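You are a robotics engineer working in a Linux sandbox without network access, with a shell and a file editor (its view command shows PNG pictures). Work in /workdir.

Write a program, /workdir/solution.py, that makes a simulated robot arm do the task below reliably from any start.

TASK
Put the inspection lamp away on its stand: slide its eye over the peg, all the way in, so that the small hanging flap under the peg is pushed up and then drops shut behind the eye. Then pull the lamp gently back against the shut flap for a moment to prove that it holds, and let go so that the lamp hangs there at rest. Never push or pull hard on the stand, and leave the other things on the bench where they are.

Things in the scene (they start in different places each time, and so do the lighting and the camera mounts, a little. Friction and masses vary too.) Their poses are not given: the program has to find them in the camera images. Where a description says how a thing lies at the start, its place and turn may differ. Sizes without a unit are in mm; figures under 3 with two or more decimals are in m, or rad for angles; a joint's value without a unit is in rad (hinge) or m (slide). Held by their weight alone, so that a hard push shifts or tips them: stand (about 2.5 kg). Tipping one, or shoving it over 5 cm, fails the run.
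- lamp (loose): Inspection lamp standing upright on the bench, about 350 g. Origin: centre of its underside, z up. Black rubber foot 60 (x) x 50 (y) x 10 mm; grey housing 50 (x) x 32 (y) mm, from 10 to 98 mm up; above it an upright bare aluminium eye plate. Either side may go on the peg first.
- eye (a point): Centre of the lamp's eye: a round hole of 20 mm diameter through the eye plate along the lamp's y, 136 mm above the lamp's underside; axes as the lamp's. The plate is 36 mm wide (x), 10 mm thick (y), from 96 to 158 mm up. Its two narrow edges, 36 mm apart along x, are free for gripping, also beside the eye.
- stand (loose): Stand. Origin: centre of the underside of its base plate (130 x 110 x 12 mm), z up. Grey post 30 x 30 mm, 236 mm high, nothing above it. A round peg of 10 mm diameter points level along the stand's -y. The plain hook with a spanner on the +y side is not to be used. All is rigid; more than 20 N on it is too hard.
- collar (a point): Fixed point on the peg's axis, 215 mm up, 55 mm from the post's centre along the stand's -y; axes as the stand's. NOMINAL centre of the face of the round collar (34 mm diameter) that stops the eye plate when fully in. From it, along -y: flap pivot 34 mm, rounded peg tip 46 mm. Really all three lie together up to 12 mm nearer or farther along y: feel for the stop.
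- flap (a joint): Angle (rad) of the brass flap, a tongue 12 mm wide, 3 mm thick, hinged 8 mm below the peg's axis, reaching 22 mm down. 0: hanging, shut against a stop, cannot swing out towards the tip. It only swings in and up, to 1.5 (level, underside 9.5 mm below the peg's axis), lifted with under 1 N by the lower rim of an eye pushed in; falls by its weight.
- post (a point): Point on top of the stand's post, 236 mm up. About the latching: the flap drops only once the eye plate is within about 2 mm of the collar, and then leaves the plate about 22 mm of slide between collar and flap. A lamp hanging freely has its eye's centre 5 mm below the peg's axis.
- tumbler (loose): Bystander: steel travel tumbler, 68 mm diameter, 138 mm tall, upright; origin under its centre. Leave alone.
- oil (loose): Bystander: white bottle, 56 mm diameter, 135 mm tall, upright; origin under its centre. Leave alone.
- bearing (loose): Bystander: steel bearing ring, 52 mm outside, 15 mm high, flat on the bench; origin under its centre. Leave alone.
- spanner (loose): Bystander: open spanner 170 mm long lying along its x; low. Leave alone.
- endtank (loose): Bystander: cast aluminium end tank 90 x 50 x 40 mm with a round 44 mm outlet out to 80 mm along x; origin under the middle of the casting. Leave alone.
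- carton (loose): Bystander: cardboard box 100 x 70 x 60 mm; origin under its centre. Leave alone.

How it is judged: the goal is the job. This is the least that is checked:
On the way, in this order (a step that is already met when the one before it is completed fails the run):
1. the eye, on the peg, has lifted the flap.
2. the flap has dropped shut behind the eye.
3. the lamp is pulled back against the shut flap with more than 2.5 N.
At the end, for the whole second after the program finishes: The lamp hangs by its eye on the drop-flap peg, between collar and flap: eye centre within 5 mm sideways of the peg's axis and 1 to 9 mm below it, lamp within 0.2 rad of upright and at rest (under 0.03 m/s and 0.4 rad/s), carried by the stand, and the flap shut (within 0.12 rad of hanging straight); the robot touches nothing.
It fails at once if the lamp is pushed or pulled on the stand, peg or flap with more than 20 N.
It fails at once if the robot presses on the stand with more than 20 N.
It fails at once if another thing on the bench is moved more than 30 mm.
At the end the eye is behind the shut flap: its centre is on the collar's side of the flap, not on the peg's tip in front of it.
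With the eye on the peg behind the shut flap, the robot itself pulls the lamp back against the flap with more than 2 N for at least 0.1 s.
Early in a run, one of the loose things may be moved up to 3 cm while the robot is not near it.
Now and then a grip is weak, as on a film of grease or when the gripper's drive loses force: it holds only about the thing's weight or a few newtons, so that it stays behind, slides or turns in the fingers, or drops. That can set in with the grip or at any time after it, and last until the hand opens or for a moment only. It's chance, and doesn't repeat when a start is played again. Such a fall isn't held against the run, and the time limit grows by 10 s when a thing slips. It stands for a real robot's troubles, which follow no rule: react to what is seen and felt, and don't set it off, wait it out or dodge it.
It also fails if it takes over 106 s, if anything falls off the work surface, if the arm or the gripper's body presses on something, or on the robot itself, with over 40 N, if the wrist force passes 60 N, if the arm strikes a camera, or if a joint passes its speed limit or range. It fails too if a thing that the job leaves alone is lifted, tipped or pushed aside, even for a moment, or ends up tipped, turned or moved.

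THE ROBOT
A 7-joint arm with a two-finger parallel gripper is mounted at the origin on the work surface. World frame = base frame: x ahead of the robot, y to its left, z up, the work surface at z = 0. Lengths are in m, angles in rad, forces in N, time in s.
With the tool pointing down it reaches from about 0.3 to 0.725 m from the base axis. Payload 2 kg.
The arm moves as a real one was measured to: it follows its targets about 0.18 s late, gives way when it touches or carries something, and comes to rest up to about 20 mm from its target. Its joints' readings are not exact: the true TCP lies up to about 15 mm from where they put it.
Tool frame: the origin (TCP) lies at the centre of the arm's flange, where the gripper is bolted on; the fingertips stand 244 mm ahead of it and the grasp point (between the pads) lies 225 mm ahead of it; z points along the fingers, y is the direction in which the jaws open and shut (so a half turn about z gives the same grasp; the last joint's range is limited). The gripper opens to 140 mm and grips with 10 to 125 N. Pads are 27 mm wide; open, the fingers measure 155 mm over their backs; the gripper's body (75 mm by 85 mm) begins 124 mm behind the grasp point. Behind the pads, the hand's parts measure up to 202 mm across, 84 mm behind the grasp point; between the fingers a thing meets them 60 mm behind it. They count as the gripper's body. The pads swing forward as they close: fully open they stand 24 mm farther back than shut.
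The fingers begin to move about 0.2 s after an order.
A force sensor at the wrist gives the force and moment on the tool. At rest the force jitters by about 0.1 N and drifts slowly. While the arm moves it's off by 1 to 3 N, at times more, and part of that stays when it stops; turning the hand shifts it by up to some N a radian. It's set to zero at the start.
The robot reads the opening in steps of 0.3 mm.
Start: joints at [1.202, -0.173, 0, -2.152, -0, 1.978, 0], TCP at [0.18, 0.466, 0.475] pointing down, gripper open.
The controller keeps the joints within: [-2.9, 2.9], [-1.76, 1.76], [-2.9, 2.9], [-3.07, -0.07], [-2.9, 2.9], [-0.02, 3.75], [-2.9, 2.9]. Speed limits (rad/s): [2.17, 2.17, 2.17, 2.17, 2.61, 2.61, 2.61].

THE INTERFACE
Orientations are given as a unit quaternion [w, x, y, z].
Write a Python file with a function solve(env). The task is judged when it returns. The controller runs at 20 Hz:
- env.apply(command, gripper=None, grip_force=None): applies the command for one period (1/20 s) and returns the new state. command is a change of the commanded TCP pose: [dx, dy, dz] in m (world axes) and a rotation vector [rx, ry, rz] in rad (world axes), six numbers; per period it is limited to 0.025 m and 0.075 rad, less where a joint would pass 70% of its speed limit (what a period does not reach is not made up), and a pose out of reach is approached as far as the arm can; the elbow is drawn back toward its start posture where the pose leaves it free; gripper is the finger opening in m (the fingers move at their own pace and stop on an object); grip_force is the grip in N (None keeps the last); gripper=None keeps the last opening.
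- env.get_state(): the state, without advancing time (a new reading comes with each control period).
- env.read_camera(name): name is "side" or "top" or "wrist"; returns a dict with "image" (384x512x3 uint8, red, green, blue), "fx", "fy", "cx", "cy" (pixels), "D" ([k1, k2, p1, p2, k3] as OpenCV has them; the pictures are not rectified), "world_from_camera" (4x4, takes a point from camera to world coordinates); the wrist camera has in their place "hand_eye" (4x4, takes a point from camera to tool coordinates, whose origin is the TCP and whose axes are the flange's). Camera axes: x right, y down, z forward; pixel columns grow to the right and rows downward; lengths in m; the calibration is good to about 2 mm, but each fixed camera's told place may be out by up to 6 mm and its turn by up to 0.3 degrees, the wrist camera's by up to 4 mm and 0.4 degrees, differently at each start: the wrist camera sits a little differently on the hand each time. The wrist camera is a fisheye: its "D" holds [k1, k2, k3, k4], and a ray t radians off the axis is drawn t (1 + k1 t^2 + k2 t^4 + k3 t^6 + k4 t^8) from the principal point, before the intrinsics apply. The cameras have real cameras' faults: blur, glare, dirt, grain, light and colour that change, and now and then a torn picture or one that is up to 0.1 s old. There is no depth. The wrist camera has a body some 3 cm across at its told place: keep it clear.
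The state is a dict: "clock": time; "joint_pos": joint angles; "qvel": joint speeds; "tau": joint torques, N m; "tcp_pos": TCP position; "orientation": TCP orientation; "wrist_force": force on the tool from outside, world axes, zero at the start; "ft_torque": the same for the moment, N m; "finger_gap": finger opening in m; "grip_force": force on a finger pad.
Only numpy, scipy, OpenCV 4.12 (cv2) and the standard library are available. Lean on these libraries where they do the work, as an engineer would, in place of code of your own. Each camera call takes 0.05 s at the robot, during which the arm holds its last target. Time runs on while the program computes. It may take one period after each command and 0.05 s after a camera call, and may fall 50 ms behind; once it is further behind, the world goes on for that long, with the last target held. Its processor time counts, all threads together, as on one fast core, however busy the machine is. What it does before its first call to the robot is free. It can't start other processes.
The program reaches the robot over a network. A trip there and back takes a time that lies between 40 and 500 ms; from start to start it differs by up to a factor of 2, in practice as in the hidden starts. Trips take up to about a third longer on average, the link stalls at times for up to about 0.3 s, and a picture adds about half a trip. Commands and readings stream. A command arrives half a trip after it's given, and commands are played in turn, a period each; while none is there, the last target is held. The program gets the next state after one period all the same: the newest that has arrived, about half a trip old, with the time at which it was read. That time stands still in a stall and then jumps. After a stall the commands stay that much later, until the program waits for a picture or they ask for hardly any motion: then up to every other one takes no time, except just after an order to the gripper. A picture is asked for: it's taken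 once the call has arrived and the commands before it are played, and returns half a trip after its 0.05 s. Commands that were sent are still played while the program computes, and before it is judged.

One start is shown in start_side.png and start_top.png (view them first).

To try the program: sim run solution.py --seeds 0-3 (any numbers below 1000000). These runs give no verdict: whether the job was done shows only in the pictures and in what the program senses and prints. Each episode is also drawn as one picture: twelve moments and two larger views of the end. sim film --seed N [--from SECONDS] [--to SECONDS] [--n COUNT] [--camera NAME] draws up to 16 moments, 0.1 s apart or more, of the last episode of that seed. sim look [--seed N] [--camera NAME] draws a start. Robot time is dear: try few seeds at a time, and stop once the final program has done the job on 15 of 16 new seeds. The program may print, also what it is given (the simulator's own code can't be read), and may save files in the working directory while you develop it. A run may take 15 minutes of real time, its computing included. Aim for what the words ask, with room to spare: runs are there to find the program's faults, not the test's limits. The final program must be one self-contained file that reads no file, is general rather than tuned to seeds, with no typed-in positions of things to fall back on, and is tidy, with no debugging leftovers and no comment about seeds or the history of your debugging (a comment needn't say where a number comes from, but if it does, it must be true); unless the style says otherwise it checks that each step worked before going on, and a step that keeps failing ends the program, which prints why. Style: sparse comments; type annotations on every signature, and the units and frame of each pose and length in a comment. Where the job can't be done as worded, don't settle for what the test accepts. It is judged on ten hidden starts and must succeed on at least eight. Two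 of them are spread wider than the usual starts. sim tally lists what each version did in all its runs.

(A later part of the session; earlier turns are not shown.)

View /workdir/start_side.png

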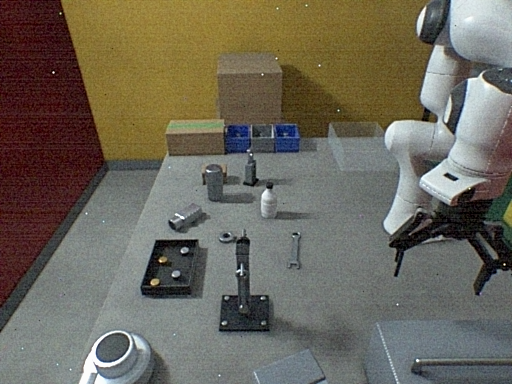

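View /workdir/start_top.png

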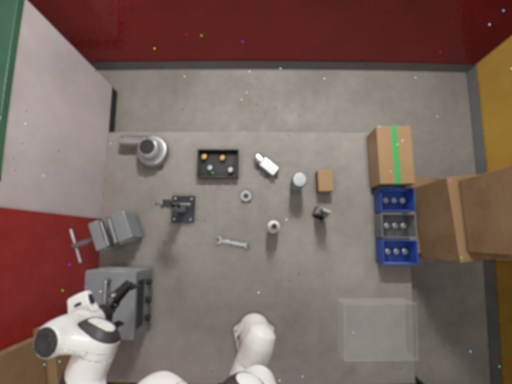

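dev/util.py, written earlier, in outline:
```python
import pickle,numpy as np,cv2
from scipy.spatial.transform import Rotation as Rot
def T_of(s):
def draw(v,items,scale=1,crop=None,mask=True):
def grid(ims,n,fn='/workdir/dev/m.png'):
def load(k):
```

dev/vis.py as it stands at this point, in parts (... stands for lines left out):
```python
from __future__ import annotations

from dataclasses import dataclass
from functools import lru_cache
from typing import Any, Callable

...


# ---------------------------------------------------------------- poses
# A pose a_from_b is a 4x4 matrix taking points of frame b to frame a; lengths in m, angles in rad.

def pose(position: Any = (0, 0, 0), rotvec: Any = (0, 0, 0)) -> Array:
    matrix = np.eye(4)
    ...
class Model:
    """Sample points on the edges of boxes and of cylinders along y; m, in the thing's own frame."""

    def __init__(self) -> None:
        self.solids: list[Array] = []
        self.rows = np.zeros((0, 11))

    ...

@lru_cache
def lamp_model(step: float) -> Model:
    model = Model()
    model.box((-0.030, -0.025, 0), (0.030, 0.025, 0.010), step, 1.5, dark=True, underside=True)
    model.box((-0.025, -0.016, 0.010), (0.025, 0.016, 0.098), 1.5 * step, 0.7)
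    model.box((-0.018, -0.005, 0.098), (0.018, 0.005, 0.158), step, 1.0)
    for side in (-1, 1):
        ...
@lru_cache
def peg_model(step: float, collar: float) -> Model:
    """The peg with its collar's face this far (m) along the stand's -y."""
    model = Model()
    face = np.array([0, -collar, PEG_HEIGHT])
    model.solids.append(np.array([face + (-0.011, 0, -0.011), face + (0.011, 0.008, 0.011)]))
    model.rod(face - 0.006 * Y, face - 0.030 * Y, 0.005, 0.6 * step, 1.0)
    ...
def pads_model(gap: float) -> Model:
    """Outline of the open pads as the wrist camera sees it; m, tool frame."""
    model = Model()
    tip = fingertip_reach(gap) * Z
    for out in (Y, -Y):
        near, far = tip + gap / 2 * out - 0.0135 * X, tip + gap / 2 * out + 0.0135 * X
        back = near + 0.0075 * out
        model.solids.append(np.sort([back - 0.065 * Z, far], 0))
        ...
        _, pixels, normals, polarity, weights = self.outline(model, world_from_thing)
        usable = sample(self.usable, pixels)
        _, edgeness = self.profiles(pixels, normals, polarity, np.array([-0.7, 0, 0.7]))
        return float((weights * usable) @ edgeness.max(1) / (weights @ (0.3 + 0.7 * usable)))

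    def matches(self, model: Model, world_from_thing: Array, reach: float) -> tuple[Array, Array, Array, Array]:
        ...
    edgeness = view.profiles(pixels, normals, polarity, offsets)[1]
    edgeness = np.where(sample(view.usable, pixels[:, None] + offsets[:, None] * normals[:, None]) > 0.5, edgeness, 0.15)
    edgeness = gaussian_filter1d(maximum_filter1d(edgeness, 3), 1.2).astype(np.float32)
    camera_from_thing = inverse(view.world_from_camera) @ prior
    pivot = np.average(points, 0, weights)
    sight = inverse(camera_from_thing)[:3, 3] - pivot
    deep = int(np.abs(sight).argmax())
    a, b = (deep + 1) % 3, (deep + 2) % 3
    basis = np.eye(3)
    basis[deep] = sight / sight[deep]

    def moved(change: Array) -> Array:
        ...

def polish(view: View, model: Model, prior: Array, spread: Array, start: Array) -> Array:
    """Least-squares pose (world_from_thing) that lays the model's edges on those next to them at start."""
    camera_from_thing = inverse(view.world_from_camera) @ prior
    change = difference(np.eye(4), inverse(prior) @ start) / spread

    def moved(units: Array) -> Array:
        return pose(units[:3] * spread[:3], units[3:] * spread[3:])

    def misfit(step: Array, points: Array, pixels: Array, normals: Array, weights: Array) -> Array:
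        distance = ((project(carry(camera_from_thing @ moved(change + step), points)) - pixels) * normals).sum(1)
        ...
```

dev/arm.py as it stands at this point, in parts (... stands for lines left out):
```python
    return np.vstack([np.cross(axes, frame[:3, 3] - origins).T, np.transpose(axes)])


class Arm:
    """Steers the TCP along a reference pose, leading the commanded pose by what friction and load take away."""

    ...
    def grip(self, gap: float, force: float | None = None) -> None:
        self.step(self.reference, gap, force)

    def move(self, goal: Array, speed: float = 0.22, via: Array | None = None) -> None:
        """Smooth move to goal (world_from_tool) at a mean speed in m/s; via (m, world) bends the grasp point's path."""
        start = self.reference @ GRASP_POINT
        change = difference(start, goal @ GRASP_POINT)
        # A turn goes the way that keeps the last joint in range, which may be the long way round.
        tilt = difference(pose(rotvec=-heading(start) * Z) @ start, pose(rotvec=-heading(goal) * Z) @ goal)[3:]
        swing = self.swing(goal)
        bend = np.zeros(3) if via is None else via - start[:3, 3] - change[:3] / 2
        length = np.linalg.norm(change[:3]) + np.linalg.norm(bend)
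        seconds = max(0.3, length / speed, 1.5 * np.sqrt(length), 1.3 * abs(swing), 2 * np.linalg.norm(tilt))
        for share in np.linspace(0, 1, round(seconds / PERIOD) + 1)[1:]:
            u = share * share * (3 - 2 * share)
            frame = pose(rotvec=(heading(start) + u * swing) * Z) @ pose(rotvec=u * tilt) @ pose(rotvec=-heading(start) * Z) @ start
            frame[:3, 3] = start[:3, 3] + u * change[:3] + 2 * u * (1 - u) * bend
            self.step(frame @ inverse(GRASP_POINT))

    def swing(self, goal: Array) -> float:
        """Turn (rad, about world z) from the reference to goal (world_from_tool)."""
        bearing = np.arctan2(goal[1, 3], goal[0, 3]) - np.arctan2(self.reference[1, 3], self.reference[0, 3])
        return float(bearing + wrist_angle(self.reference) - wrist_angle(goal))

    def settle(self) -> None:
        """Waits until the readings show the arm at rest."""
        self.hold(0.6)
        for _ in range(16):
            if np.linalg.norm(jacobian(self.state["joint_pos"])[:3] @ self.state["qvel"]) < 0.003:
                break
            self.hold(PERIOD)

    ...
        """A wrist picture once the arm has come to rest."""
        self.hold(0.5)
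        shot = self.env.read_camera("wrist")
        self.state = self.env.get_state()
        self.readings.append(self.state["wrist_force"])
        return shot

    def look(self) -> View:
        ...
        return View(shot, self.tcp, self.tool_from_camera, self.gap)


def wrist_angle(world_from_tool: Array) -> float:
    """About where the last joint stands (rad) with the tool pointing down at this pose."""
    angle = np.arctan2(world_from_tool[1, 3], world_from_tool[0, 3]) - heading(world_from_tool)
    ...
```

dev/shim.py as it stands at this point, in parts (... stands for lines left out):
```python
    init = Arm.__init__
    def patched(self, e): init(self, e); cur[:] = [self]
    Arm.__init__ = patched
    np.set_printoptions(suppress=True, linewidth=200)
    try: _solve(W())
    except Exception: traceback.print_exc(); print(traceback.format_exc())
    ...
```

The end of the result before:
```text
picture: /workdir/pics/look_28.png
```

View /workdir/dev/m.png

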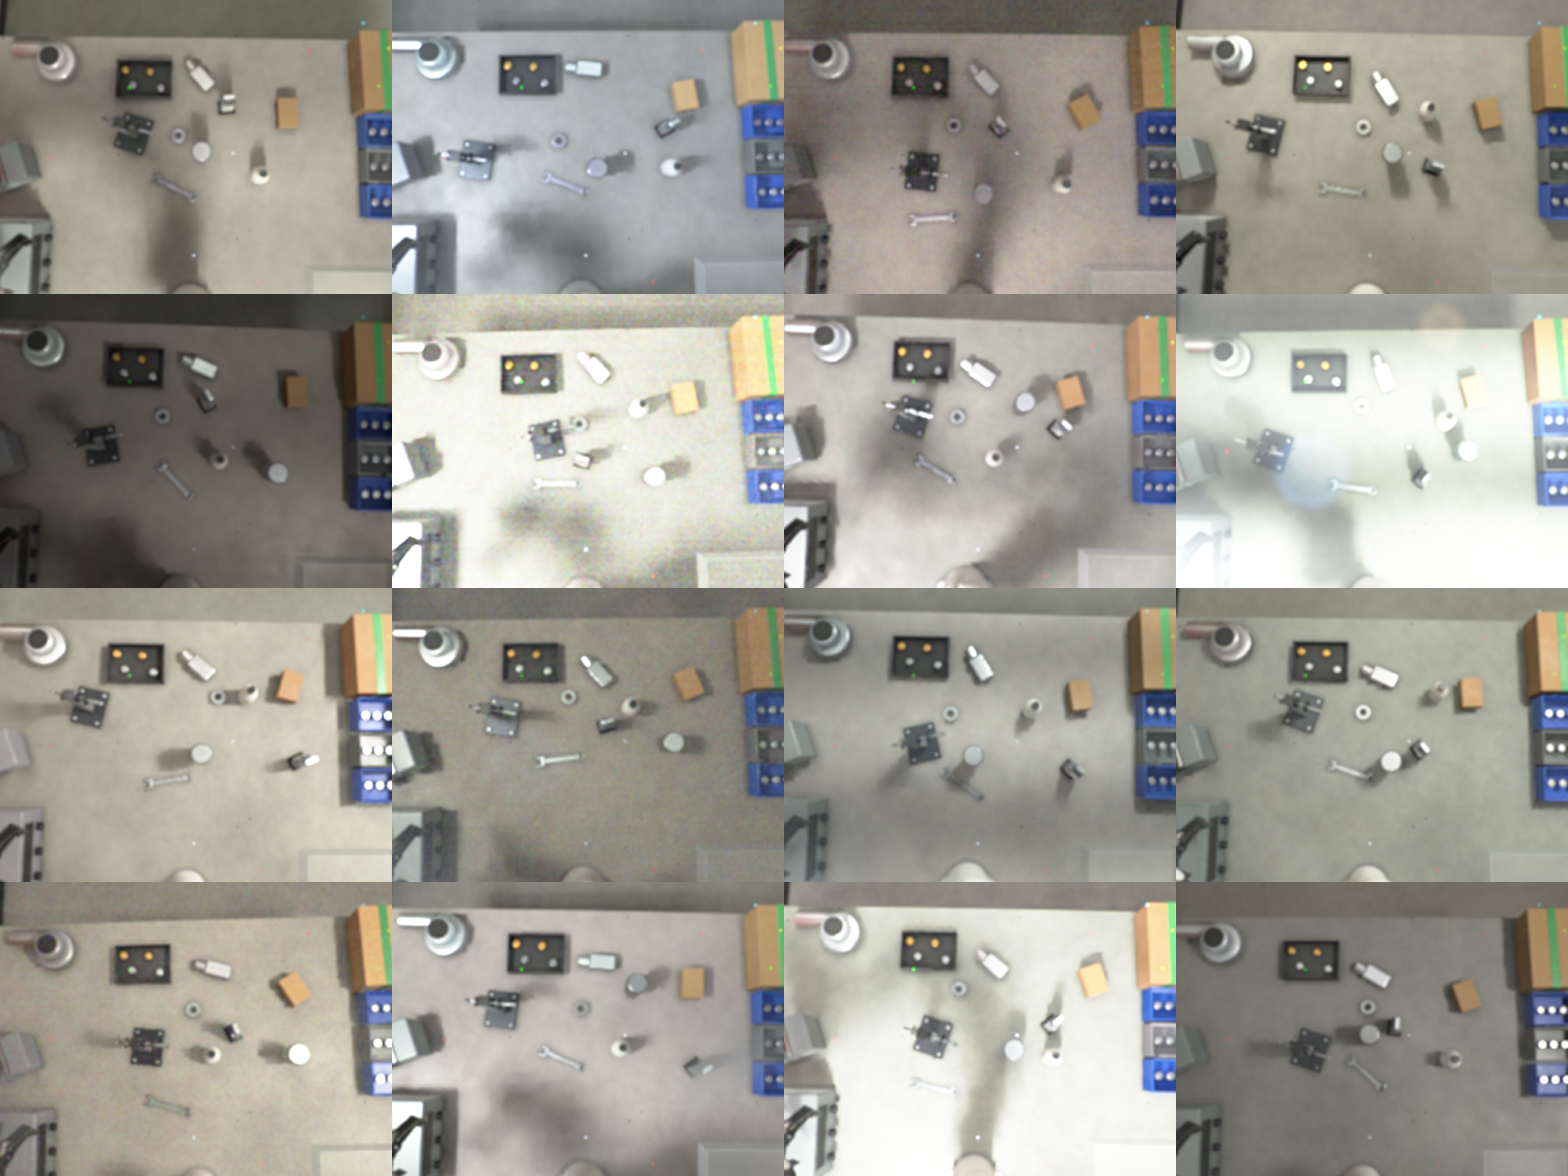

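```bash
cd /workdir; for s in $(seq 20 73); do sim look --seed $s --camera top; done | tail -1; python3 -c "
import cv2,numpy as np
im=[]
for i in range(29,83):
  a=cv2.imread(f'pics/look_{i}.png')[160:275,150:310].astype(float);a=np.clip(a*170/np.median(a),0,255).astype(np.uint8)
  a=cv2.resize(a,None,fx=1.6,fy=1.6,interpolation=cv2.INTER_CUBIC);cv2.putText(a,str(i-9),(2,14),0,.5,(0,0,255));im.append(a)
cv2.imwrite('dev/m.png',np.vstack([np.hstack(im[6*i:6*i+6]) for i in range(9)]))"
```

View /workdir/dev/m.png

```text
picture: /workdir/pics/look_82.png
```

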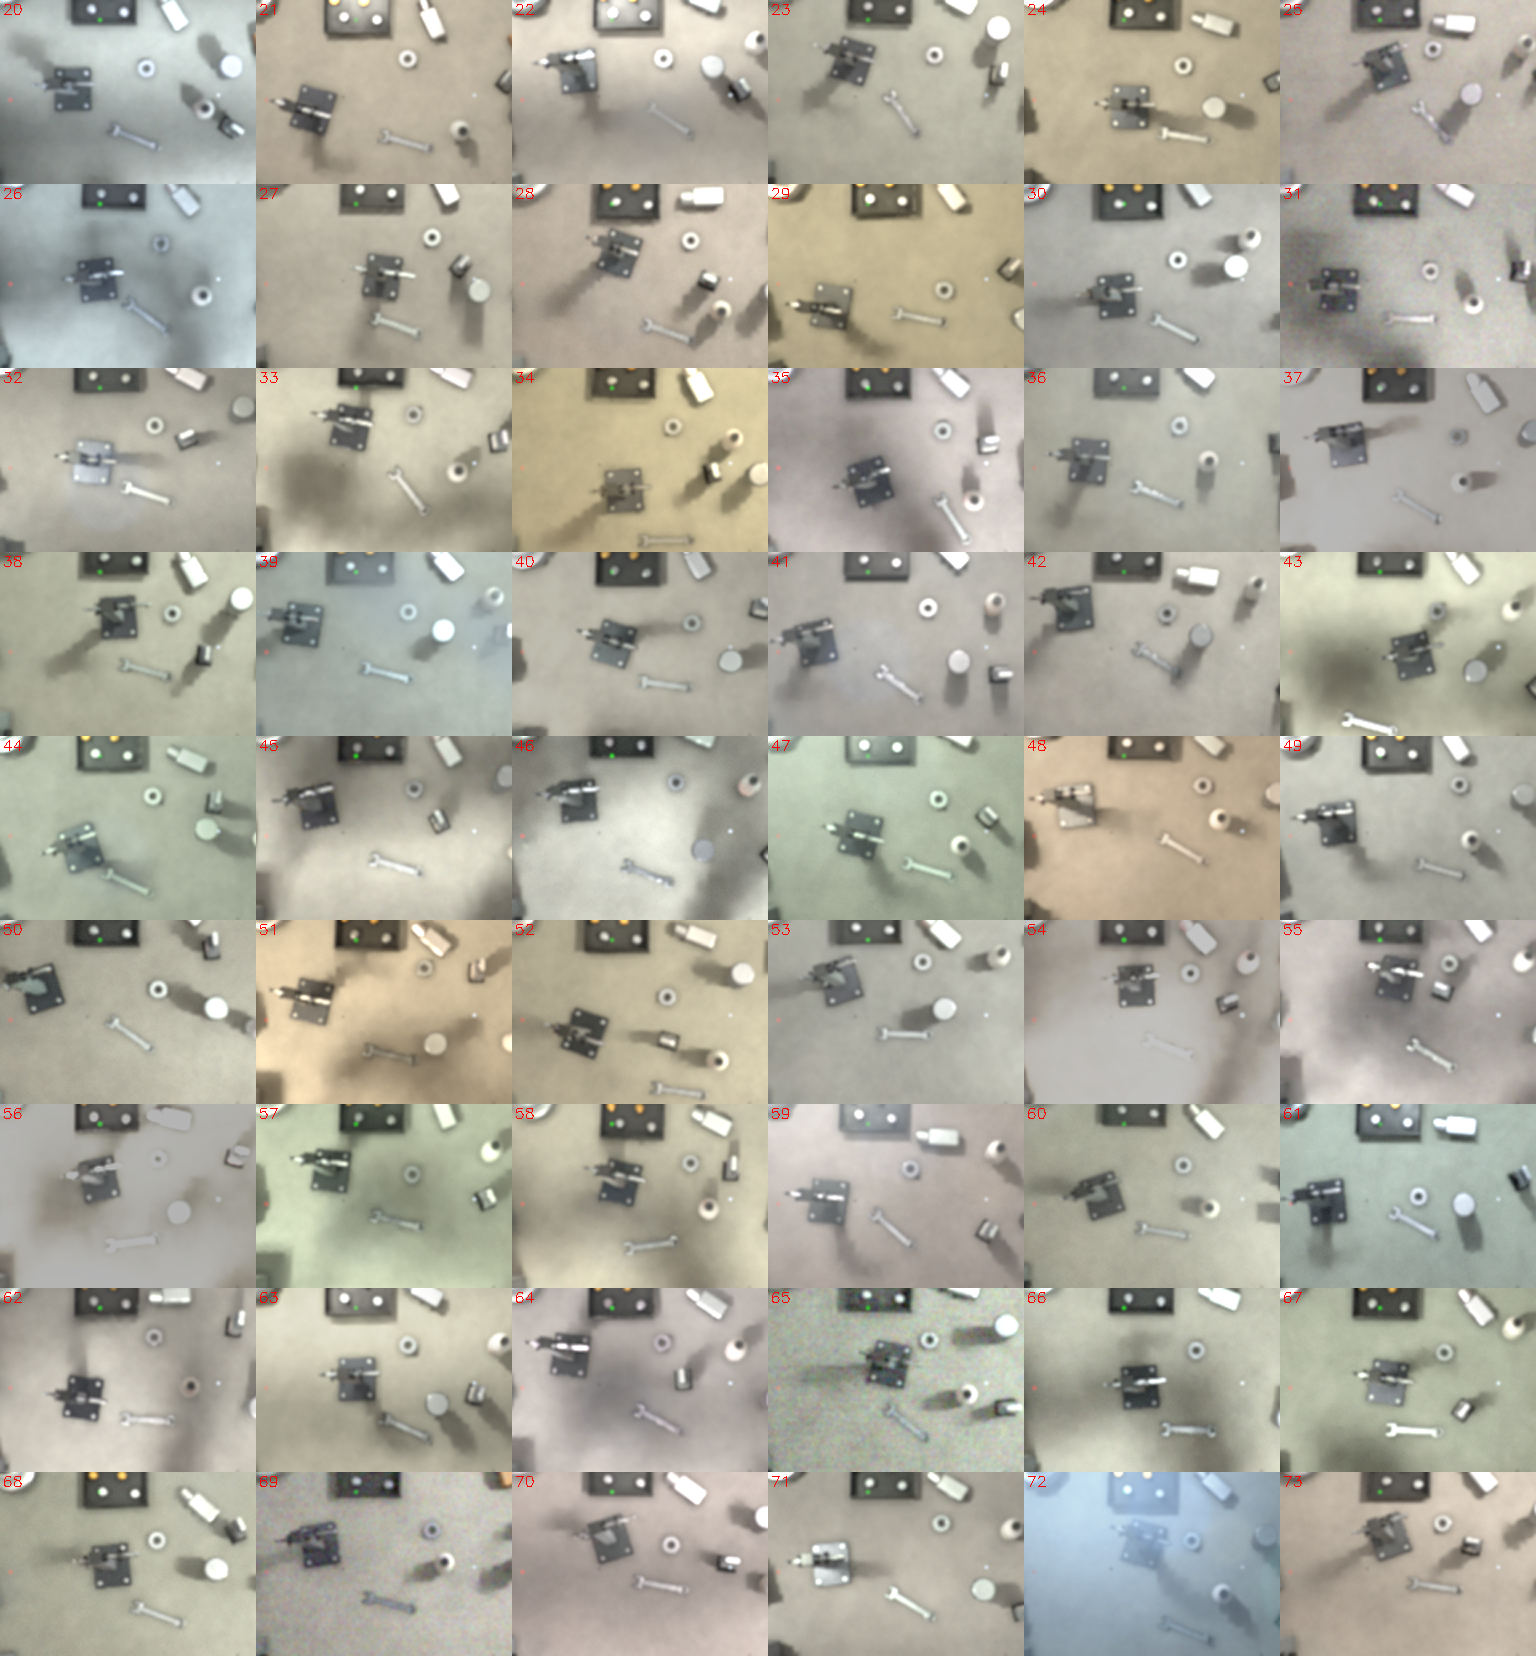

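```bash
cd /workdir/dev; python3 - <<'E'
s=open('vis.py').read()
s=s.replace('''from __future__ import annotations

from dataclasses import dataclass
from functools''','''"""Hangs the inspection lamp on the stand's peg, latches it behind the flap, proves the latch and lets go.

Lamp and stand are found by fitting edge models to wrist camera pictures; peg, collar and flap are then felt for.
Lengths are in m, angles in rad, forces in N and picture coordinates in px.
A pose a_from_b is a 4x4 matrix that takes points from frame b to frame a.
"""
from functools''')
s=s.replace("# A pose a_from_b is a 4x4 matrix taking points of frame b to frame a; lengths in m, angles in rad.\n","")
s=s.replace('''    def __init__(self) -> None:
        self.solids''','''    def __init__(self, pivot: Array) -> None:
        self.pivot = pivot  # the point that a fit turns the model about
        self.solids''')
s=s.replace('''    model = Model()
    model.box((-0.030, -0.025, 0), (0.030, 0.025, 0.010), step, 1.5, dark=True, underside=True)
    model.box((-0.025, -0.016, 0.010), (0.025, 0.016, 0.098), 1.5 * step, 0.7)
    model.box((-0.018, -0.005, 0.098), (0.018, 0.005, 0.158), step, 1.0)
''','''    model = Model(EYE)
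    # Foot and housing have rounded edges, so their outlines lie a little inside their sizes.
    model.box((-0.0298, -0.0248, 0), (0.0298, 0.0248, 0.010), step, 1.5, dark=True, underside=True)
    model.box((-0.0244, -0.0157, 0.010), (0.0244, 0.0157, 0.098), 1.5 * step, 0.7)
    model.box((-0.018, -0.005, 0.098), (0.018, 0.005, 0.158), step, 1.0, underside=True)
''')
s=s.replace('''    model = Model()
    face =''','''    model = Model(PEG_HEIGHT * Z)
    face =''').replace('''    model = Model()
    model.box((-0.065''','''    model = Model(PEG_HEIGHT * Z - COLLAR_DISTANCE * Y)
    model.box((-0.065''').replace('''    model = Model()
    tip = fingertip_reach(gap) * Z
''','''    tip = fingertip_reach(gap) * Z
    model = Model(tip)
''')
s=s.replace("    pivot = np.average(points, 0, weights)\n","    pivot = model.pivot\n")
s=s.replace('''    camera_from_thing = inverse(view.world_from_camera) @ prior
    change = difference(np.eye(4), inverse(prior) @ start) / spread

    def moved(units: Array) -> Array:
        return pose(units[:3] * spread[:3], units[3:] * spread[3:])
''','''    camera_from_thing = inverse(view.world_from_camera) @ prior
    pivot, back = pose(model.pivot), pose(-model.pivot)
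    change = difference(pivot, inverse(prior) @ start @ pivot) / spread

    def moved(units: Array) -> Array:
        return pose(model.pivot + units[:3] * spread[:3], units[3:] * spread[3:]) @ back
''')
s=s.replace("    return float((weights * usable) @ edgeness.max(1) / (weights @ (0.3 + 0.7 * usable)))","    return float((weights * usable) @ edgeness.max(1) / (weights @ (0.3 + 0.7 * usable)))")
open('vis.py','w').write(s)

s=open('arm.py').read()
a=s.index('    def move(');b=s.index('    def settle(')
s=s[:a]+'''    def move(self, goal: Array, speed: float = 0.22, via: Array | None = None) -> None:
        """Smooth move to goal (world_from_tool) at a mean speed in m/s; via (m, world) bends the grasp point's path."""
        start, end = self.reference @ GRASP_POINT, goal @ GRASP_POINT
        shift = end[:3, 3] - start[:3, 3]
        bend = np.zeros(3) if via is None else via - start[:3, 3] - shift / 2
        # The hand swings about the vertical the way that keeps the last joint in range.
        swing = bearing(goal) - wrist_angle(goal) - bearing(self.reference) + wrist_angle(self.reference)
        tilt = turn_between(start, pose(rotvec=-swing * Z) @ end)
        length = np.linalg.norm(shift) + np.linalg.norm(bend)
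        seconds = max(0.3, length / speed, 2.6 * np.sqrt(length), 1.3 * abs(swing), 3.5 * np.linalg.norm(tilt))
        for share in np.linspace(0, 1, round(seconds / PERIOD) + 1)[1:]:
            u = share * share * (3 - 2 * share)
            frame = pose(rotvec=u * swing * Z) @ pose(rotvec=u * tilt) @ start
            frame[:3, 3] = start[:3, 3] + u * shift + 2 * u * (1 - u) * bend
            self.step(frame @ inverse(GRASP_POINT))

    def lower(self, depth: float, speed: float, limit: float) -> bool:
        """Goes down by at most depth (m) at speed (m/s); whether something pushed back with limit (N)."""
        unloaded = self.force()[2]
        for _ in range(round(depth / speed / PERIOD)):
            if self.force()[2] - unloaded > limit:
                break
            self.step(pose(-speed * PERIOD * Z) @ self.reference)
        self.settle()
        return bool(self.force()[2] - unloaded > limit / 2)

'''+s[b:]
a=s.index('def wrist_angle')
s=s[:a].rstrip()+'\n'
s=s.replace('class Arm:','''def bearing(world_from_tool: Array) -> float:
    return float(np.arctan2(world_from_tool[1, 3], world_from_tool[0, 3]))


def wrist_angle(world_from_tool: Array) -> float:
    """About where the last joint stands (rad) with the tool pointing down at this pose."""
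    return float((bearing(world_from_tool) - heading(world_from_tool) + np.pi) % (2 * np.pi) - np.pi)


class Arm:''')
s=s.replace('''    @property
    def gap(''','''    @property
    def clock(self) -> float:
        return float(self.state["clock"])

    @property
    def gap(''')
s=s.replace('''        self.state = self.env.get_state()
        self.readings.append(self.state["wrist_force"])
        return shot''','''        self.state = self.env.get_state()
        self.readings += [self.state["wrist_force"]] * 3
        return shot''')
open('arm.py','w').write(s)
E
cat > job.py <<'E'


# ---------------------------------------------------------------- grips and room

OPEN, SHUT = 0.060, 0.024  # m; SHUT keeps the fingers off the peg should the plate escape them
GRIP_FORCE = 50.0  # N
LAMP_WEIGHT = 3.4  # N
HALF_PLATE = 0.005  # m
FLAP_SLIDE = 0.0225  # m, that the plate can slide between collar and shut flap
CARRY_HEIGHT = 0.165  # m, of the lamp's underside over the bench: above the tallest bystander
HALF_TURN, QUARTER_TURN = pose(rotvec=np.pi * Z), pose(rotvec=np.pi / 2 * Z)
DOWN = pose(rotvec=np.pi * X)  # world_from_tool with the tool pointing down
# lamp_from_tool: on the plate's narrow edges, camera on the lamp's +y side. The plate's +y face stands 3 mm
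# proud of the pads, or they would meet the collar before it does.
GRIP = pose((0, -0.0115, 0.359), -np.pi / 2 * Z) @ DOWN

# Spreads for fit: three lengths (m) and three angles (rad) in the thing's frame.
ROUGH = np.array([0.008, 0.008, 0.007, 0.02, 0.02, 0.10])
FINE = np.array([0.004, 0.004, 0.003, 0.01, 0.01, 0.03])
LEVELLED = np.array([0.004, 0.004, 0.0004, 0.01, 0.01, 0.03])
IN_HAND = np.array([0.001, 0.004, 0.005, 0.08, 0.01, 0.02])
LOOSE = np.array([0.005, 0.008, 0.005, 0.06, 0.06, 0.10])
SEEN = 0.45  # least score of a thing that is really there

# Views (world_from_tool) that sweep the bench within reach, on the robot's left and on its right.
LEFT_VIEWS = [pose((x, y, 0.58), -0.15 * Y) @ DOWN for x, y in [(0.56, 0.23), (0.57, 0.35), (0.59, 0.10), (0.45, 0.25)]]
RIGHT_VIEWS = [pose((x, y, 0.58)) @ DOWN for x, y in [(0.57, -0.13), (0.50, -0.30), (0.64, 0.0), (0.46, 0.03), (0.62, -0.26)]]


def turned(attitude: Array, angles: Array) -> list[Array]:
    return [pose(rotvec=angle * Z) @ attitude for angle in angles]


def lying_attitudes() -> list[Array]:
    """world_from_lamp of a lamp that rests on the edges of its foot and housing, foot at the world's origin."""
    wide = pose(0.026 * Z, (np.pi / 2 + 0.102) * X)
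    narrow = pose(0.0305 * Z, (np.pi / 2 + 0.057) * X) @ QUARTER_TURN
    return [attitude for side in (wide, narrow) for attitude in turned(side, np.arange(24) * np.pi / 12)]


def best_match(view: View, model: Callable[[float], Model], candidates: list[Array]) -> tuple[Array, float]:
    """The best fit (world_from_thing) from several first guesses, and its score."""
    polished = [polish(view, model(0.004), guess, ROUGH, guess) for guess in candidates]
    ranked = sorted(zip(polished, candidates), key=lambda pair: -view.score(model(0.004), pair[0]))
    fits = [fit(view, model(0.004), guess, ROUGH) for _, guess in ranked[:3]]
    return max(fits, key=lambda entry: entry[1], default=(np.eye(4), 0.0))


def hand_clearance(tool_from_stand: Array, stand_points: Array) -> float:
    """Room (m) between points (m, stand frame) and the half-open hand as it comes in along its z to this pose."""
    x, y, z = carry(tool_from_stand, stand_points).T
    # The hand's sections, each reaching up to a z: (z, least x, greatest x, half width in y); m, tool frame.
    sections = [(0.250, -0.014, 0.014, 0.040), (0.190, -0.021, 0.021, 0.080), (0.105, -0.040, 0.040, 0.090), (0.045, -0.095, 0.060, 0.090)]
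    return min(np.max([z - front, low - x, x - high, np.abs(y) - half], axis=0).min() for front, low, high, half in sections)


def clutter(view: View, spot: Array, lamp: Array) -> float:
    """0 to 1: how much of the bench around spot (m, world) is hidden or shows edges, lamp (world_from_lamp) aside."""
    ticks = np.arange(-0.05, 0.051, 0.002)
    patch = spot + np.array([(x, y, 0) for x in ticks for y in ticks if np.hypot(x, y) < 0.05])
    pixels = project(carry(inverse(view.world_from_camera), patch))
    own = np.zeros((HEIGHT, WIDTH), np.uint8)
    cv2.fillConvexPoly(own, cv2.convexHull(view.outline(lamp_model(0.004), lamp)[1].astype(np.int32)), 1)
    edges = np.hypot(sample(view.gx, pixels), sample(view.gy, pixels)) > view.faint
    edges &= sample(cv2.dilate(own, np.ones((9, 9))), pixels) == 0
    return float(np.mean(edges + 0.1 * (sample(view.usable, pixels) < 0.5)))


def beyond(value: float, band: float) -> float:
    return float(value - np.clip(value, -band, band))


# ---------------------------------------------------------------- the job

class Job:
    """Each step checks its own result and returns the next step, or raises Trouble."""

    def __init__(self, env: Any) -> None:
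        self.arm = Arm(env)
        self.stand = np.eye(4)  # world_from_stand
        self.collar = COLLAR_DISTANCE  # m, along the stand's -y
        self.lamp: Array | None = None  # world_from_lamp where it last rested
        self.held: Array | None = None  # tool_from_lamp
        self.bench = 0.0  # m, world z that the arm's readings give the bench under the lamp
        self.on_peg = False
        self.slipped = False
        self.free_force = np.zeros(3)  # N, world axes: the reading with the lamp held clear of everything
        self.aims = [-0.002, -0.007, 0.003, -0.002]  # m, heights of the eye over the peg's axis to try in turn

    def run(self) -> None:
        failures: dict[str, int] = {}
        step: Callable | None = self.survey
        while step is not None:
            try:
                step = step()
            except Trouble as trouble:
                self.arm.watch = None
                name = step.__name__
                failures[name] = failures.get(name, 0) + 1
                self.say(f"{name}: {trouble}")
                if step == self.survey or failures[name] > 3:
                    self.say(f"giving up: {name} keeps failing")
                    return
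                step = self.recover
        self.say("the lamp hangs latched on the peg")

    def say(self, text: str) -> None:
        print(f"[{self.arm.clock:5.1f} s] {text}")

    def look(self, learn: float = 0.0) -> View:
        view = self.arm.look()
        self.arm.anchor(learn)
        return view

    def rise(self, height: float = 0.52) -> None:
        """Backs out along the fingers until the TCP is at height (m, world z)."""
        if self.arm.reference[2, 3] < height - 0.01:
            self.arm.move(self.arm.reference @ pose((self.arm.reference[2, 3] - height) * Z))

    def open_hand(self) -> None:
        self.arm.watch = None
        self.arm.grip(OPEN)
        self.arm.payload, self.held = 0.0, None
        self.arm.hold(0.5)

    def holding(self) -> bool:
        return self.held is not None and 0.030 < self.arm.gap < 0.042

    def watch_grip(self) -> None:
        if not self.holding():
            raise Trouble("the lamp left the fingers")

    # ------------------------------------------------------------ finding things

    def survey(self) -> Callable:
        arm, attitudes = self.arm, turned(np.eye(4), np.arange(-9, 10) * 0.13)
        for viewpoint in LEFT_VIEWS + RIGHT_VIEWS[:1]:
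            arm.move(viewpoint, via=np.r_[arm.reference[:2, 3], 0.40] if arm.reference[2, 3] < 0.55 else None)
            shot = arm.shoot()
            arm.anchor()
            self.calibrate(shot)
            view = View(shot, arm.tcp, arm.tool_from_camera, arm.gap)
            stand, score = best_match(view, stand_model, search(view, stand_model(0.012), attitudes, viewpoint[:2, 3], 0.26, 6))
            if score > SEEN and self.measure_stand(view, stand):
                return self.find_lamp
        raise Trouble("the stand was not found")

    def calibrate(self, shot: dict) -> None:
        """Corrects the camera's told place on the hand by where the open pads appear."""
        view = View(shot, np.eye(4), shot["hand_eye"], self.arm.gap)
        view.usable = view.inside.astype(np.float32)
        error, score = fit(view, pads_model(self.arm.gap), np.eye(4), np.array([0.003] * 3 + [0.002] * 3))
        if score > 0.35:
            self.arm.tool_from_camera = inverse(error) @ shot["hand_eye"]
        elif self.arm.tool_from_camera is None:
            self.arm.tool_from_camera = shot["hand_eye"]

    def measure_stand(self, view: View, stand: Array) -> bool:
        """Finds how far out the collar sits on a stand seen at this pose (world_from_stand), then refits the whole."""
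        collars = COLLAR_DISTANCE + np.arange(-13, 14) * 0.001
        scores = [view.score(peg_model(0.003, collar), stand) for collar in collars]
        collar = float(collars[np.argmax(scores)])
        stand, score = fit(view, stand_model(0.004, collar), stand, FINE)
        if score < SEEN or view.score(peg_model(0.003, collar), stand) < 0.25:
            return False
        self.stand, self.collar = stand, collar
        return True

    def refind(self, view: View, model: Callable[[float], Model], last: Array, swing: float) -> tuple[Array, float]:
        """Looks for a thing near where it last was (world_from_thing); it may have been moved, or turned by swing (rad)."""
        attitudes = turned(pose(-last[:3, 3] * (1, 1, 0)) @ last, np.arange(-swing, swing + 0.01, 0.1))
        return best_match(view, model, [last] + search(view, model(0.012), attitudes, last[:2, 3], 0.06, 4))

    def find_lamp(self) -> Callable:
        attitudes, viewpoints = turned(np.eye(4), np.arange(12) * np.pi / 12), RIGHT_VIEWS + LEFT_VIEWS[:1]
        if self.lamp is not None:
            attitudes += lying_attitudes()
            below = self.arm.reference[:2, 3]
            viewpoints = [pose((*np.minimum(below + (0.04, 0), 0.6), 0.56)) @ DOWN] + viewpoints
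        self.rise()
        self.arm.grip(0.140)
        for viewpoint in viewpoints:
            self.arm.move(viewpoint)
            view = self.look()
            guesses = search(view, lamp_model(0.012), attitudes, viewpoint[:2, 3] - (0.04, 0), 0.26, 40)
            guesses = [g for g in guesses if np.any(np.abs((inverse(self.stand) @ g)[:2, 3]) > (0.075, 0.065))]
            lamp, score = best_match(view, lamp_model, guesses[:8])
            if score > SEEN and self.hover(lamp):
                return self.grasp if self.lamp[2, 2] > 0.7 else self.right_lamp
        raise Trouble("the lamp was not found")

    def hover(self, lamp: Array) -> bool:
        """Takes a second look at lamp (world_from_lamp) from above the place to grip it."""
        self.arm.grip(OPEN)
        if lamp[2, 2] > 0.7:
            lamp = min(lamp, lamp @ HALF_TURN, key=lambda way: abs(wrist_angle(way @ GRIP) - 0.9))
            self.arm.move(lamp @ pose((0, 0.03, 0.16)) @ GRIP)
        else:
            self.arm.move(pose(0.27 * Z) @ self.lying_grip(lamp))
        view = self.look()
        lamp, score = self.refind(view, lamp_model, lamp, 0.4)
        if score > SEEN:
            self.lamp, self.overview = lamp, view
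        return score > SEEN

    def stand_points(self) -> Array:
        """Points (m, stand frame) along the post, the hook, and the peg with its flap."""
        tip = -self.collar - PEG_LENGTH
        lines = [((x, y, 0.012), (x, y, 0.236)) for x in (-0.015, 0.015) for y in (-0.015, 0.015)]
        lines += [((x, 0.06, z), (x, tip + back, z)) for x in (-0.006, 0.006) for z, back in ((0.215, 0), (0.185, 0.010))]
        return np.vstack([np.linspace(start, end, 20) for start, end in lines])

    def room(self, tool: Array) -> float:
        """Room (m) between the stand and the hand on its way to tool (world_from_tool)."""
        return hand_clearance(inverse(tool) @ self.stand, self.stand_points())

    def is_clear(self, lamp: Array) -> bool:
        """Whether a lamp standing here (world_from_lamp) can be gripped and lifted past the stand."""
        points = carry(inverse(lamp) @ self.stand, self.stand_points())
        return self.room(lamp @ GRIP) > 0.010 and (np.abs(points[:, :2]) - (0.030, 0.025)).max(1).min() > 0.014

    # ------------------------------------------------------------ taking the lamp

    def close_on(self, grip: Array, spread: Array) -> None:
        """Comes in along the fingers to grip (lamp_from_tool), steering by sight, and closes the hand."""
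        arm = self.arm
        arm.move(self.lamp @ grip @ pose(-0.062 * Z))
        for attempt in range(5):
            lamp, score = fit(self.look(0.6 if attempt else 0.0), lamp_model(0.003), self.lamp, spread)
            if score < 0.8 * SEEN:
                raise Trouble("the lamp is not where it was")
            self.lamp = lamp
            miss = np.abs(difference(grip @ GRASP_POINT, inverse(lamp) @ arm.tcp @ GRASP_POINT))
            if np.all(miss < (0.0025, 0.0015 + 0.0005 * attempt, 0.006, 0.05, 0.05, 0.06)):
                break
            arm.move(lamp @ grip, 0.05)
        else:
            raise Trouble("the hand does not come to the plate")
        self.free_force = arm.force()
        arm.grip(SHUT if abs(grip[0, 1]) > 0.7 else 0.0, GRIP_FORCE)
        arm.hold(0.5)
        self.held, self.slipped = inverse(arm.tcp) @ self.lamp, False

    def grasp(self) -> Callable:
        arm = self.arm
        if not self.is_clear(self.lamp):
            return self.move_aside
        self.close_on(GRIP, FINE * (1.5, 1.5, 1, 1, 1, 1.5))
        self.bench = self.lamp[2, 3]
        arm.payload = LAMP_WEIGHT
        arm.move(pose(0.022 * Z) @ arm.reference, 0.04)
        view = self.look()
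        self.watch_grip()
        if self.free_force[2] - arm.force()[2] < 0.55 * LAMP_WEIGHT:
            raise Trouble("the lamp stayed behind")
        held, score = fit(view, lamp_model(0.003), arm.tcp @ self.held, IN_HAND * (2, 1, 0.6, 0.5, 2, 2))
        held = inverse(arm.tcp) @ held
        eye = carry(held, EYE)  # m, tool frame
        if score < 0.8 * SEEN or abs(eye[2] - carry(self.held, EYE)[2]) > 0.004 or not -0.0155 < eye[0] < -0.0082:
            raise Trouble("the lamp sits badly in the fingers")
        # The bench is the surer measure of how deep the plate sits, so the picture corrects only the rest.
        self.held = pose((carry(self.held, EYE)[2] - eye[2]) * Z) @ held
        self.seen_held = held
        return self.bring

    def move_aside(self) -> Callable:
        """Shifts a lamp that stands too near the peg to a free patch of bench, by whichever grip has room."""
        arm, lamp = self.arm, self.lamp
        straight = pose(0.0115 * Y) @ GRIP
        grips = [pose(rotvec=quarters * np.pi / 2 * Z) @ pose(EYE, lean * X) @ pose(0.008 * Z - EYE) @ straight
                 for lean in (0, 0.35, -0.35) for quarters in range(4)]
        grip = max((g for g in grips if abs(wrist_angle(lamp @ g)) < 2.5), key=lambda g: min(self.room(lamp @ g), 0.015))
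        away = lamp[:3, 3] - carry(self.stand, -(self.collar + 0.03) * Y)
        shifts = [length * pose(rotvec=angle * Z)[:3, 0] for length in (0.03, 0.05, 0.07, 0.09) for angle in np.arange(16) * np.pi / 8]
        shifts = [s for s in shifts if s @ away > 0.3 * np.linalg.norm(s) * np.linalg.norm(away) and self.is_clear(pose(0.8 * s) @ lamp)]
        if self.room(lamp @ grip) < 0.003 or not shifts:
            raise Trouble("the stand leaves no room to grip the lamp")
        shift = min(shifts, key=lambda s: clutter(self.overview, lamp[:3, 3] + s, lamp) + 0.2 * np.linalg.norm(s))
        arm.move(lamp @ grip @ pose(-0.16 * Z))
        self.close_on(grip, FINE * 1.5)
        arm.payload = LAMP_WEIGHT
        arm.move(pose(0.010 * Z) @ arm.reference, 0.04)
        arm.move(pose(shift) @ arm.reference, 0.06)
        arm.settle()
        arm.lower(0.025, 0.012, 2.0)
        self.open_hand()
        self.rise()
        if not self.hover(pose(shift) @ self.lamp) or not self.is_clear(self.lamp):
            raise Trouble("the lamp did not come clear of the stand")
        return self.grasp

    def lying_grip(self, lamp: Array) -> Array:
        """world_from_tool straight above the plate of a lying lamp (world_from_lamp), fingertips at the plate's middle."""
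        along = np.arctan2(lamp[1, 2], lamp[0, 2])
        place = carry(lamp, EYE + 0.006 * Z) + fingertip_reach(OPEN) * Z
        grips = [pose(place, (along + turn) * Z) @ DOWN for turn in (0, np.pi)]
        return max(grips, key=lambda g: min(self.room(g), 0.015) - 0.01 * max(0.0, abs(wrist_angle(g)) - 1.5) * 2)

    def right_lamp(self) -> Callable:
        """Stands a fallen lamp up over the edge of its foot, with a grip so light that the plate swivels in it."""
        arm = self.arm
        if self.room(self.lying_grip(self.lamp)) < 0.003:
            raise Trouble("the fallen lamp lies too near the stand")
        arm.move(pose(0.05 * Z) @ self.lying_grip(self.lamp))
        lamp, score = fit(self.look(), lamp_model(0.003), self.lamp, ROUGH * (0.7, 0.7, 0.7, 1, 1, 0.3) + 0.02 * np.repeat([0, 1], 3))
        if score < 0.8 * SEEN:
            raise Trouble("the fallen lamp is not where it was")
        arm.move(pose(0.004 * Z) @ self.lying_grip(lamp), 0.06)
        arm.settle()
        arm.anchor(0.6)
        wide = abs(lamp[2, 1]) > 0.7
        if wide and not arm.lower(0.028, 0.012, 3.0):
            raise Trouble("the fingertips did not find the bench")
        arm.move(pose((0.005 if wide else -0.012) * Z) @ arm.tcp, 0.03)
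        arm.grip(SHUT if wide else 0.0, 10.0)
        arm.hold(0.6)
        under = -np.sign(lamp[2, 1]) * 0.025 * Y if wide else -np.sign(lamp[2, 0]) * 0.030 * X  # m, lamp frame
        hinge, pivot, start = carry(lamp, under), carry(lamp, EYE + 0.006 * Z), arm.reference
        axis = np.cross(lamp[:3, 2], Z)
        turn = axis / np.linalg.norm(axis) * np.arccos(lamp[2, 2])
        for share in np.linspace(0, 1, 70):
            u = share * share * (3 - 2 * share)
            arm.step(pose(carry(pose(hinge, u * turn), pivot - hinge) - pivot - 0.005 * u * Z) @ start)
        arm.hold(0.4)
        self.open_hand()
        self.rise()
        if not self.hover(pose(hinge, turn) @ pose(-hinge) @ lamp):
            raise Trouble("the lamp did not stand up")
        return self.grasp

    # ------------------------------------------------------------ at the stand

    def eye_at(self, out: float, height: float, lean: float = 0.0) -> Array:
        """world_from_tool that puts the eye out (m) in front of the peg's tip and height (m) over its axis,
        with the lamp's foot swung toward the stand by lean (rad)."""
        place = (0, -self.collar - PEG_LENGTH - out, PEG_HEIGHT + height)
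        return self.stand @ pose(place, lean * X) @ pose(-EYE) @ inverse(self.held)

    def eye(self, tool: Array) -> Array:
        """The held eye's centre (m, stand axes) from the middle of the collar's face, with the hand at tool (world_from_tool)."""
        return carry(inverse(self.stand) @ tool @ self.held, EYE) - (0, -self.collar, PEG_HEIGHT)

    def felt(self) -> Array:
        """Force of the stand on the lamp; N, stand axes."""
        return (self.arm.force() - self.free_force) @ self.stand[:3, :3]

    def track_held(self, view: View) -> None:
        """Follows the lamp if it has slid or turned in the fingers."""
        lamp, score = fit(view, lamp_model(0.003), view.world_from_tool @ self.seen_held, IN_HAND)
        if score < 0.8 * SEEN:
            raise Trouble("the lamp has shifted far in the fingers")
        held = inverse(view.world_from_tool) @ lamp
        change = np.abs(difference(self.seen_held @ pose(EYE), held @ pose(EYE)))
        if change[0] > 0.002 or change[2] > 0.003 or change[4] > 0.04:
            self.say("the lamp has slipped in the fingers")
            self.held, self.seen_held, self.slipped = held @ inverse(self.seen_held) @ self.held, held, True

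    def bring(self) -> Callable:
        """Carries the lamp over the bystanders and down in front of the peg, leaning it to need little room there."""
        arm, lean, high = self.arm, 0.2, CARRY_HEIGHT + EYE[2] - PEG_HEIGHT
        arm.watch = self.watch_grip
        arm.move(pose((self.bench + CARRY_HEIGHT - (arm.reference @ self.held)[2, 3]) * Z) @ arm.reference, 0.12)
        goal = self.eye_at(0.078, high, lean)
        if abs(wrist_angle(goal)) > 2.8:
            raise Trouble("the wrist cannot face the peg")
        start, end = self.eye(arm.reference), self.eye(goal)
        around = carry(self.stand, np.array([start[0], end[1] - self.collar - 0.03, PEG_HEIGHT + high]))
        arm.move(goal, via=around if start[1] > end[1] else None)
        for _ in range(3):
            view = self.look()
            self.track_held(view)
            stand, score = self.refind(view, stand_model, self.stand, 0.3)
            if score > SEEN and self.measure_stand(view, stand):
                break
            arm.move(arm.reference @ pose(0.02 * Y))
        else:
            raise Trouble("the stand is not where it was")
        # The bench is level, so the height it had under the lamp is weighed in against the picture's.
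        self.stand[2, 3] += 0.6 * (self.bench - self.stand[2, 3])
        self.stand = fit(view, stand_model(0.004, self.collar), self.stand, LEVELLED)[0]
        arm.move(self.eye_at(0.028 + lean * high, high, lean))
        arm.move(self.eye_at(0.028, 0.0, lean), 0.08)
        return self.thread

    def slide(self, speed: float, load: float | None = None, height: float = 0.0) -> None:
        """One period along the peg at speed (m/s, stand y), giving way sideways. The eye rests on the peg with
        load (N), or without a load it keeps to height (m) over the axis."""
        force, eye = self.felt(), self.eye(self.arm.tcp)
        sideways = 0.0012 * beyond(force[0], 0.3) - 0.5 * eye[0]
        if load is None:
            upward = 0.001 * beyond(force[2], 0.4) + 0.5 * (height - eye[2])
        else:
            upward = 0.0009 * beyond(force[2] - load, 0.2)
        velocity = np.array([np.clip(sideways, -0.004, 0.004), speed, np.clip(upward, -0.004, 0.004)])
        self.arm.step(pose(self.stand[:3, :3] @ velocity * PERIOD) @ self.arm.reference)

    def thread(self) -> Callable:
        """Lines the eye up by sight, slips it over the peg's tip and lowers it onto the peg."""
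        arm = self.arm
        for aim in self.aims:
            for attempt in range(4):
                arm.move(self.eye_at(0.013, aim), 0.04)
                view = self.look(0.6 if attempt else 0.0)
                self.track_held(view)
                stand, score = fit(view, stand_model(0.004, self.collar), self.stand, LEVELLED)
                if score < 0.8 * SEEN:
                    continue
                self.stand = stand
                miss = difference(self.eye_at(0.013, aim) @ GRASP_POINT, arm.tcp @ GRASP_POINT)
                if np.all(np.abs(miss.reshape(2, 3) @ stand[:3, :3]) < [(0.002, 0.006, 0.002), (0.04, 0.04, 0.04)]):
                    break
            self.free_force = arm.force()
            inside = -PEG_LENGTH + 0.005  # m, stand y from the collar: the plate covers the tip but not yet the flap
            while self.eye(arm.reference)[1] < inside and self.felt()[1] > -2.0:
                self.slide(0.013, height=aim)
            for _ in range(12):
                self.slide(0.0, height=aim)
            if self.eye(arm.tcp)[1] > inside - 0.005 and self.felt()[1] > -2.0:
                self.on_peg = True
                if self.felt()[2] > 0.8 or arm.lower(0.014, 0.005, 0.7):
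                    return self.let_go_early if self.slipped else self.latch
                self.on_peg = False
            self.say("the eye missed the peg")
            arm.move(pose(-0.02 * self.stand[:3, 1]) @ arm.reference, 0.04)
        raise Trouble("the eye does not go over the peg")

    def press(self, way: int, stop: float, force: float, load: float | None, height: float = 0.0) -> float:
        """Slides along way times the stand's y to a stop expected at stop (m, stand y from the collar) and leans on
        it with force (N) for half a second. Returns where it stopped, or infinity if nothing stopped it there."""
        arm, deadline, leaning = self.arm, self.arm.clock + 12.0, []
        while arm.clock < deadline:
            resistance, place = -way * self.felt()[1], self.eye(arm.tcp)[1]
            if way * (place - stop) > 0.006:
                break
            leaning = leaning + [place] if resistance > 0.85 * force else []
            if len(leaning) >= 10 and abs(leaning[-10] - place) < 0.001:
                return float(place)
            near = way * (self.eye(arm.reference)[1] - stop) > 0.005 or resistance > 2.2
            self.slide(way * (0.0017 * (force - resistance) if near else 0.015), load, height)
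        return np.inf

    def latch(self) -> Callable:
        """Pushes the eye home and pulls it back against the flap. About 6 N at the peg would tip the stand."""
        self.arm.watch = self.watch_grip
        for _ in range(2):
            home = self.press(1, -HALF_PLATE, 3.6, 0.8)
            if abs(home + HALF_PLATE) > 0.006:
                raise Trouble("the plate did not come to rest against the collar")
            # Just clear of the peg, all of the pull goes into the flap.
            back = self.press(-1, home - FLAP_SLIDE, 4.3, None, self.eye(self.arm.tcp)[2] + 0.001)
            if abs(home - back - FLAP_SLIDE) < 0.005:
                self.say(f"the flap holds {self.felt()[1]:.1f} N, {1000 * (home - back):.1f} mm from the collar")
                self.hang()
                return self.check
            self.say("the flap did not stop the lamp")
        raise Trouble("the flap does not hold")

    def hang(self) -> None:
        """Rests the lamp on the peg between collar and flap, opens the hand and takes it away upward."""
        arm, middle = self.arm, -HALF_PLATE - FLAP_SLIDE / 2
        arm.watch = None
        if self.holding():
            distance = middle + 0.004 - self.eye(arm.reference)[1]
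            for _ in range(round(abs(distance) / 0.018 / PERIOD)):
                self.slide(0.018 * np.sign(distance) * (np.sign(distance) * self.felt()[1] > -3.0), 1.0)
            for _ in range(70):
                force = self.felt()
                if force[2] > 0.8 * LAMP_WEIGHT and np.abs(force[:2]).max() < 1.0:
                    break
                self.slide(0.002 * force[1], LAMP_WEIGHT + 0.5)
        self.open_hand()
        arm.move(pose(0.075 * Z) @ arm.reference, 0.06)

    def see_hanging(self) -> Array | None:
        """The lamp's pose (stand_from_lamp) if it is seen to hang on the peg."""
        view = self.look()
        stand, score = fit(view, stand_model(0.004), self.stand, LEVELLED)
        stand = stand if score > 0.8 * SEEN else self.stand
        guesses = [stand @ pose((0, -self.collar - out, PEG_HEIGHT - 0.005) - EYE) for out in np.arange(0.005, 0.043, 0.003)]
        guess = max(guesses, key=lambda g: view.score(lamp_model(0.003), polish(view, lamp_model(0.003), g, HANGING, g)))
        lamp, score = fit(view, lamp_model(0.003), guess, HANGING)
        if score < 0.8 * SEEN:
            return None
        self.lamp = lamp
        return inverse(stand) @ lamp

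    def let_go_early(self) -> Callable:
        self.hang()
        return self.regrip

    def regrip(self) -> Callable:
        """Takes a fresh grip on the lamp where it hangs on the peg."""
        if self.see_hanging() is None and self.see_hanging() is None:
            self.on_peg = False
            return self.find_lamp
        self.close_on(GRIP, HANGING)
        self.arm.settle()
        self.watch_grip()
        self.free_force = self.free_force - LAMP_WEIGHT * Z
        self.arm.payload = LAMP_WEIGHT
        self.arm.reference = pose(-0.003 * Z) @ self.arm.reference
        return self.latch

    def check(self) -> None:
        """Watches the released lamp until it hangs still behind the flap."""
        sightings: list[Array] = []
        for _ in range(7):
            lamp = self.see_hanging()
            if lamp is not None:
                sightings.append(lamp)
            swings = [np.linalg.norm(turn_between(lamp, sightings[-1])[:2]) for lamp in sightings[-3:]]
            if len(swings) == 3 and max(swings) < 0.015 or sightings and self.arm.clock > 101:
                break
        if not sightings:
            raise Trouble("the lamp is not seen on the peg")
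        if np.median([carry(lamp, EYE)[1] for lamp in sightings]) < -self.collar - 0.034:
            raise Trouble("the lamp hangs in front of the flap")

    # ------------------------------------------------------------ after trouble

    def recover(self) -> Callable:
        """Leaves the lamp at rest, on the peg or on the bench, and starts again from there."""
        arm = self.arm
        arm.settle()
        if self.on_peg:
            if arm.gap < 0.05:
                self.hang()
            else:
                self.rise(0.505)
            return self.regrip
        if self.holding():
            self.put_back()
        self.open_hand()
        self.rise()
        near = self.lamp is not None and np.linalg.norm((self.lamp - arm.reference)[:2, 3]) < 0.08
        return self.grasp if near and self.lamp[2, 2] > 0.7 and self.hover(self.lamp) else self.find_lamp

    def put_back(self) -> None:
        """Lowers the held lamp onto the place it came from."""
        arm, home = self.arm, self.lamp @ inverse(self.held)
        if np.linalg.norm((home - arm.reference)[:2, 3]) > 0.02:
            if np.linalg.norm(self.eye(arm.reference)[:2]) < 0.1:
                arm.move(self.eye_at(0.035, self.eye(arm.reference)[2], 0.2), 0.05)
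            arm.move(pose((self.bench + CARRY_HEIGHT + 0.02 - (arm.reference @ self.held)[2, 3]) * Z) @ arm.reference, 0.12)
            arm.move(pose((CARRY_HEIGHT + 0.02) * Z) @ home)
            arm.move(pose(0.04 * Z) @ home, 0.12)
            arm.settle()
        if self.holding():
            arm.lower(arm.reference[2, 3] - home[2, 3] + 0.006, 0.02, 2.0)


def solve(env: Any) -> None:
    Job(env).run()
E
sed -i 's/^LOOSE = .*/HANGING = np.array([0.002, 0.003, 0.0007, 0.03, 0.03, 0.05])/' job.py
python3 - <<'E'
s=open('/workdir/dev/shim.py').read()
s=s.replace("    np.set_printoptions","""    g = globals(); fit0 = g.setdefault('_fit0', fit); look0 = g.setdefault('_look0', Arm.shoot)
    def fit1(view, model, prior, spread):
        T, s = fit0(view, model, prior, spread); ev.append(('f', sum(e[0] == 'c' for e in ev) - 1, len(model.solids), T, s, prior, model.pivot)); return T, s
    g['fit'] = fit1
    for name in 'survey find_lamp grasp move_aside right_lamp bring thread latch hang regrip check recover put_back press'.split():
        f0 = g.setdefault('_m' + name, getattr(Job, name))
        def wrap(f0=f0, name=name):
            def f(self, *a, **k):
                d = dict(stand=self.stand.copy(), collar=self.collar, held=None if self.held is None else self.held.copy(), free=self.free_force.copy(), bench=self.bench)
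                ev.append(('j', name, self.arm.clock, d))
                x = ''
                if self.held is not None:
                    x = f'tool eye {np.round(1e3*carry(self.held, EYE),1)}' if name == 'bring' else f'eye {np.round(1e3*self.eye(self.arm.tcp),1)} F {np.round(self.felt(),1)}'
                if name in ('find_lamp', 'thread'): x += f' stand {np.round(1e3*self.stand[:3,3])} {heading(self.stand):.2f} collar {self.collar:.3f} bench {1e3*self.bench:.1f}'
                print(f'  {self.arm.clock:.1f} {name} {x}')
                return f0(self, *a, **k)
            f.__name__ = name; return f
        setattr(Job, name, wrap())
    np.set_printoptions""")
open('/workdir/dev/shim.py','w').write(s)
E
cat > build.sh <<'E'
cd /workdir/dev; cat vis.py arm.py job.py > ../solution.py; cat ../solution.py shim.py > run.py; cp ../solution.py sol.py
E
sh build.sh; python3 -c "
from sol import *
from util import *
np.set_printoptions(suppress=True,precision=3,linewidth=200)
print(GRIP,inverse(GRIP)@np.r_[EYE,1]);print([carry(a,EYE) for a in lying_attitudes()[::24]])
ev,V=load(1)
S=pose((.6008,.337,-.0043),(-.024,-.003,.311))
class A: pass
for i in (16,17,18):
  j=Job.__new__(Job);j.stand=S;j.collar=.05;j.look=lambda:V[i];L=j.see_hanging();print(carry(L,EYE),turn_between(np.eye(4),L),V[i].score(lamp_model(.003),j.lamp))
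L=pose((.5533,-.0715,0),(-.02,.014,1.745))
for i in (2,3,4,5): T,s=fit(V[i],lamp_model(.003),L,ROUGH);print(carry(T,EYE)*1e3,s)
for i in (0,7,8):
  T,s=j.refind(V[i],stand_model,S,.3);print(s,j.measure_stand(V[i],T),j.collar,j.stand[:3,3],turn_between(np.eye(4),j.stand))
"
```

```text
[[ 0.    -1.    -0.     0.   ]
 [-1.    -0.    -0.    -0.011]
 [ 0.     0.    -1.     0.359]
 [ 0.     0.     0.     1.   ]] [-0.011 -0.     0.223  1.   ]
[array([ 0.   , -0.135,  0.012]), array([ 0.   , -0.136,  0.023])]
[ 0.    -0.078  0.21 ] [-0.012 -0.013 -0.01 ] 0.610184698925321
[ 0.    -0.078  0.21 ] [-0.011 -0.013 -0.008] 0.6076955572516415
[ 0.    -0.078  0.21 ] [-0.011 -0.013 -0.009] 0.6108157243305943
[551.988 -69.394 135.384] 0.7138634297149009
[553.401 -66.334 134.949] 0.7099319385755842
[553.185 -64.735 133.938] 0.6910488261937721
[554.015 -66.081 133.075] 0.6486123195729924
0.6729273619209567 True 0.051000000000000004 [ 0.6    0.337 -0.006] [-0.024  0.002  0.304]
0.5127033316477577 True 0.051000000000000004 [ 0.6    0.338 -0.006] [-0.03  -0.002  0.307]
0.6658864202928374 True 0.051000000000000004 [ 0.599  0.338 -0.011] [-0.028  0.006  0.305]
```

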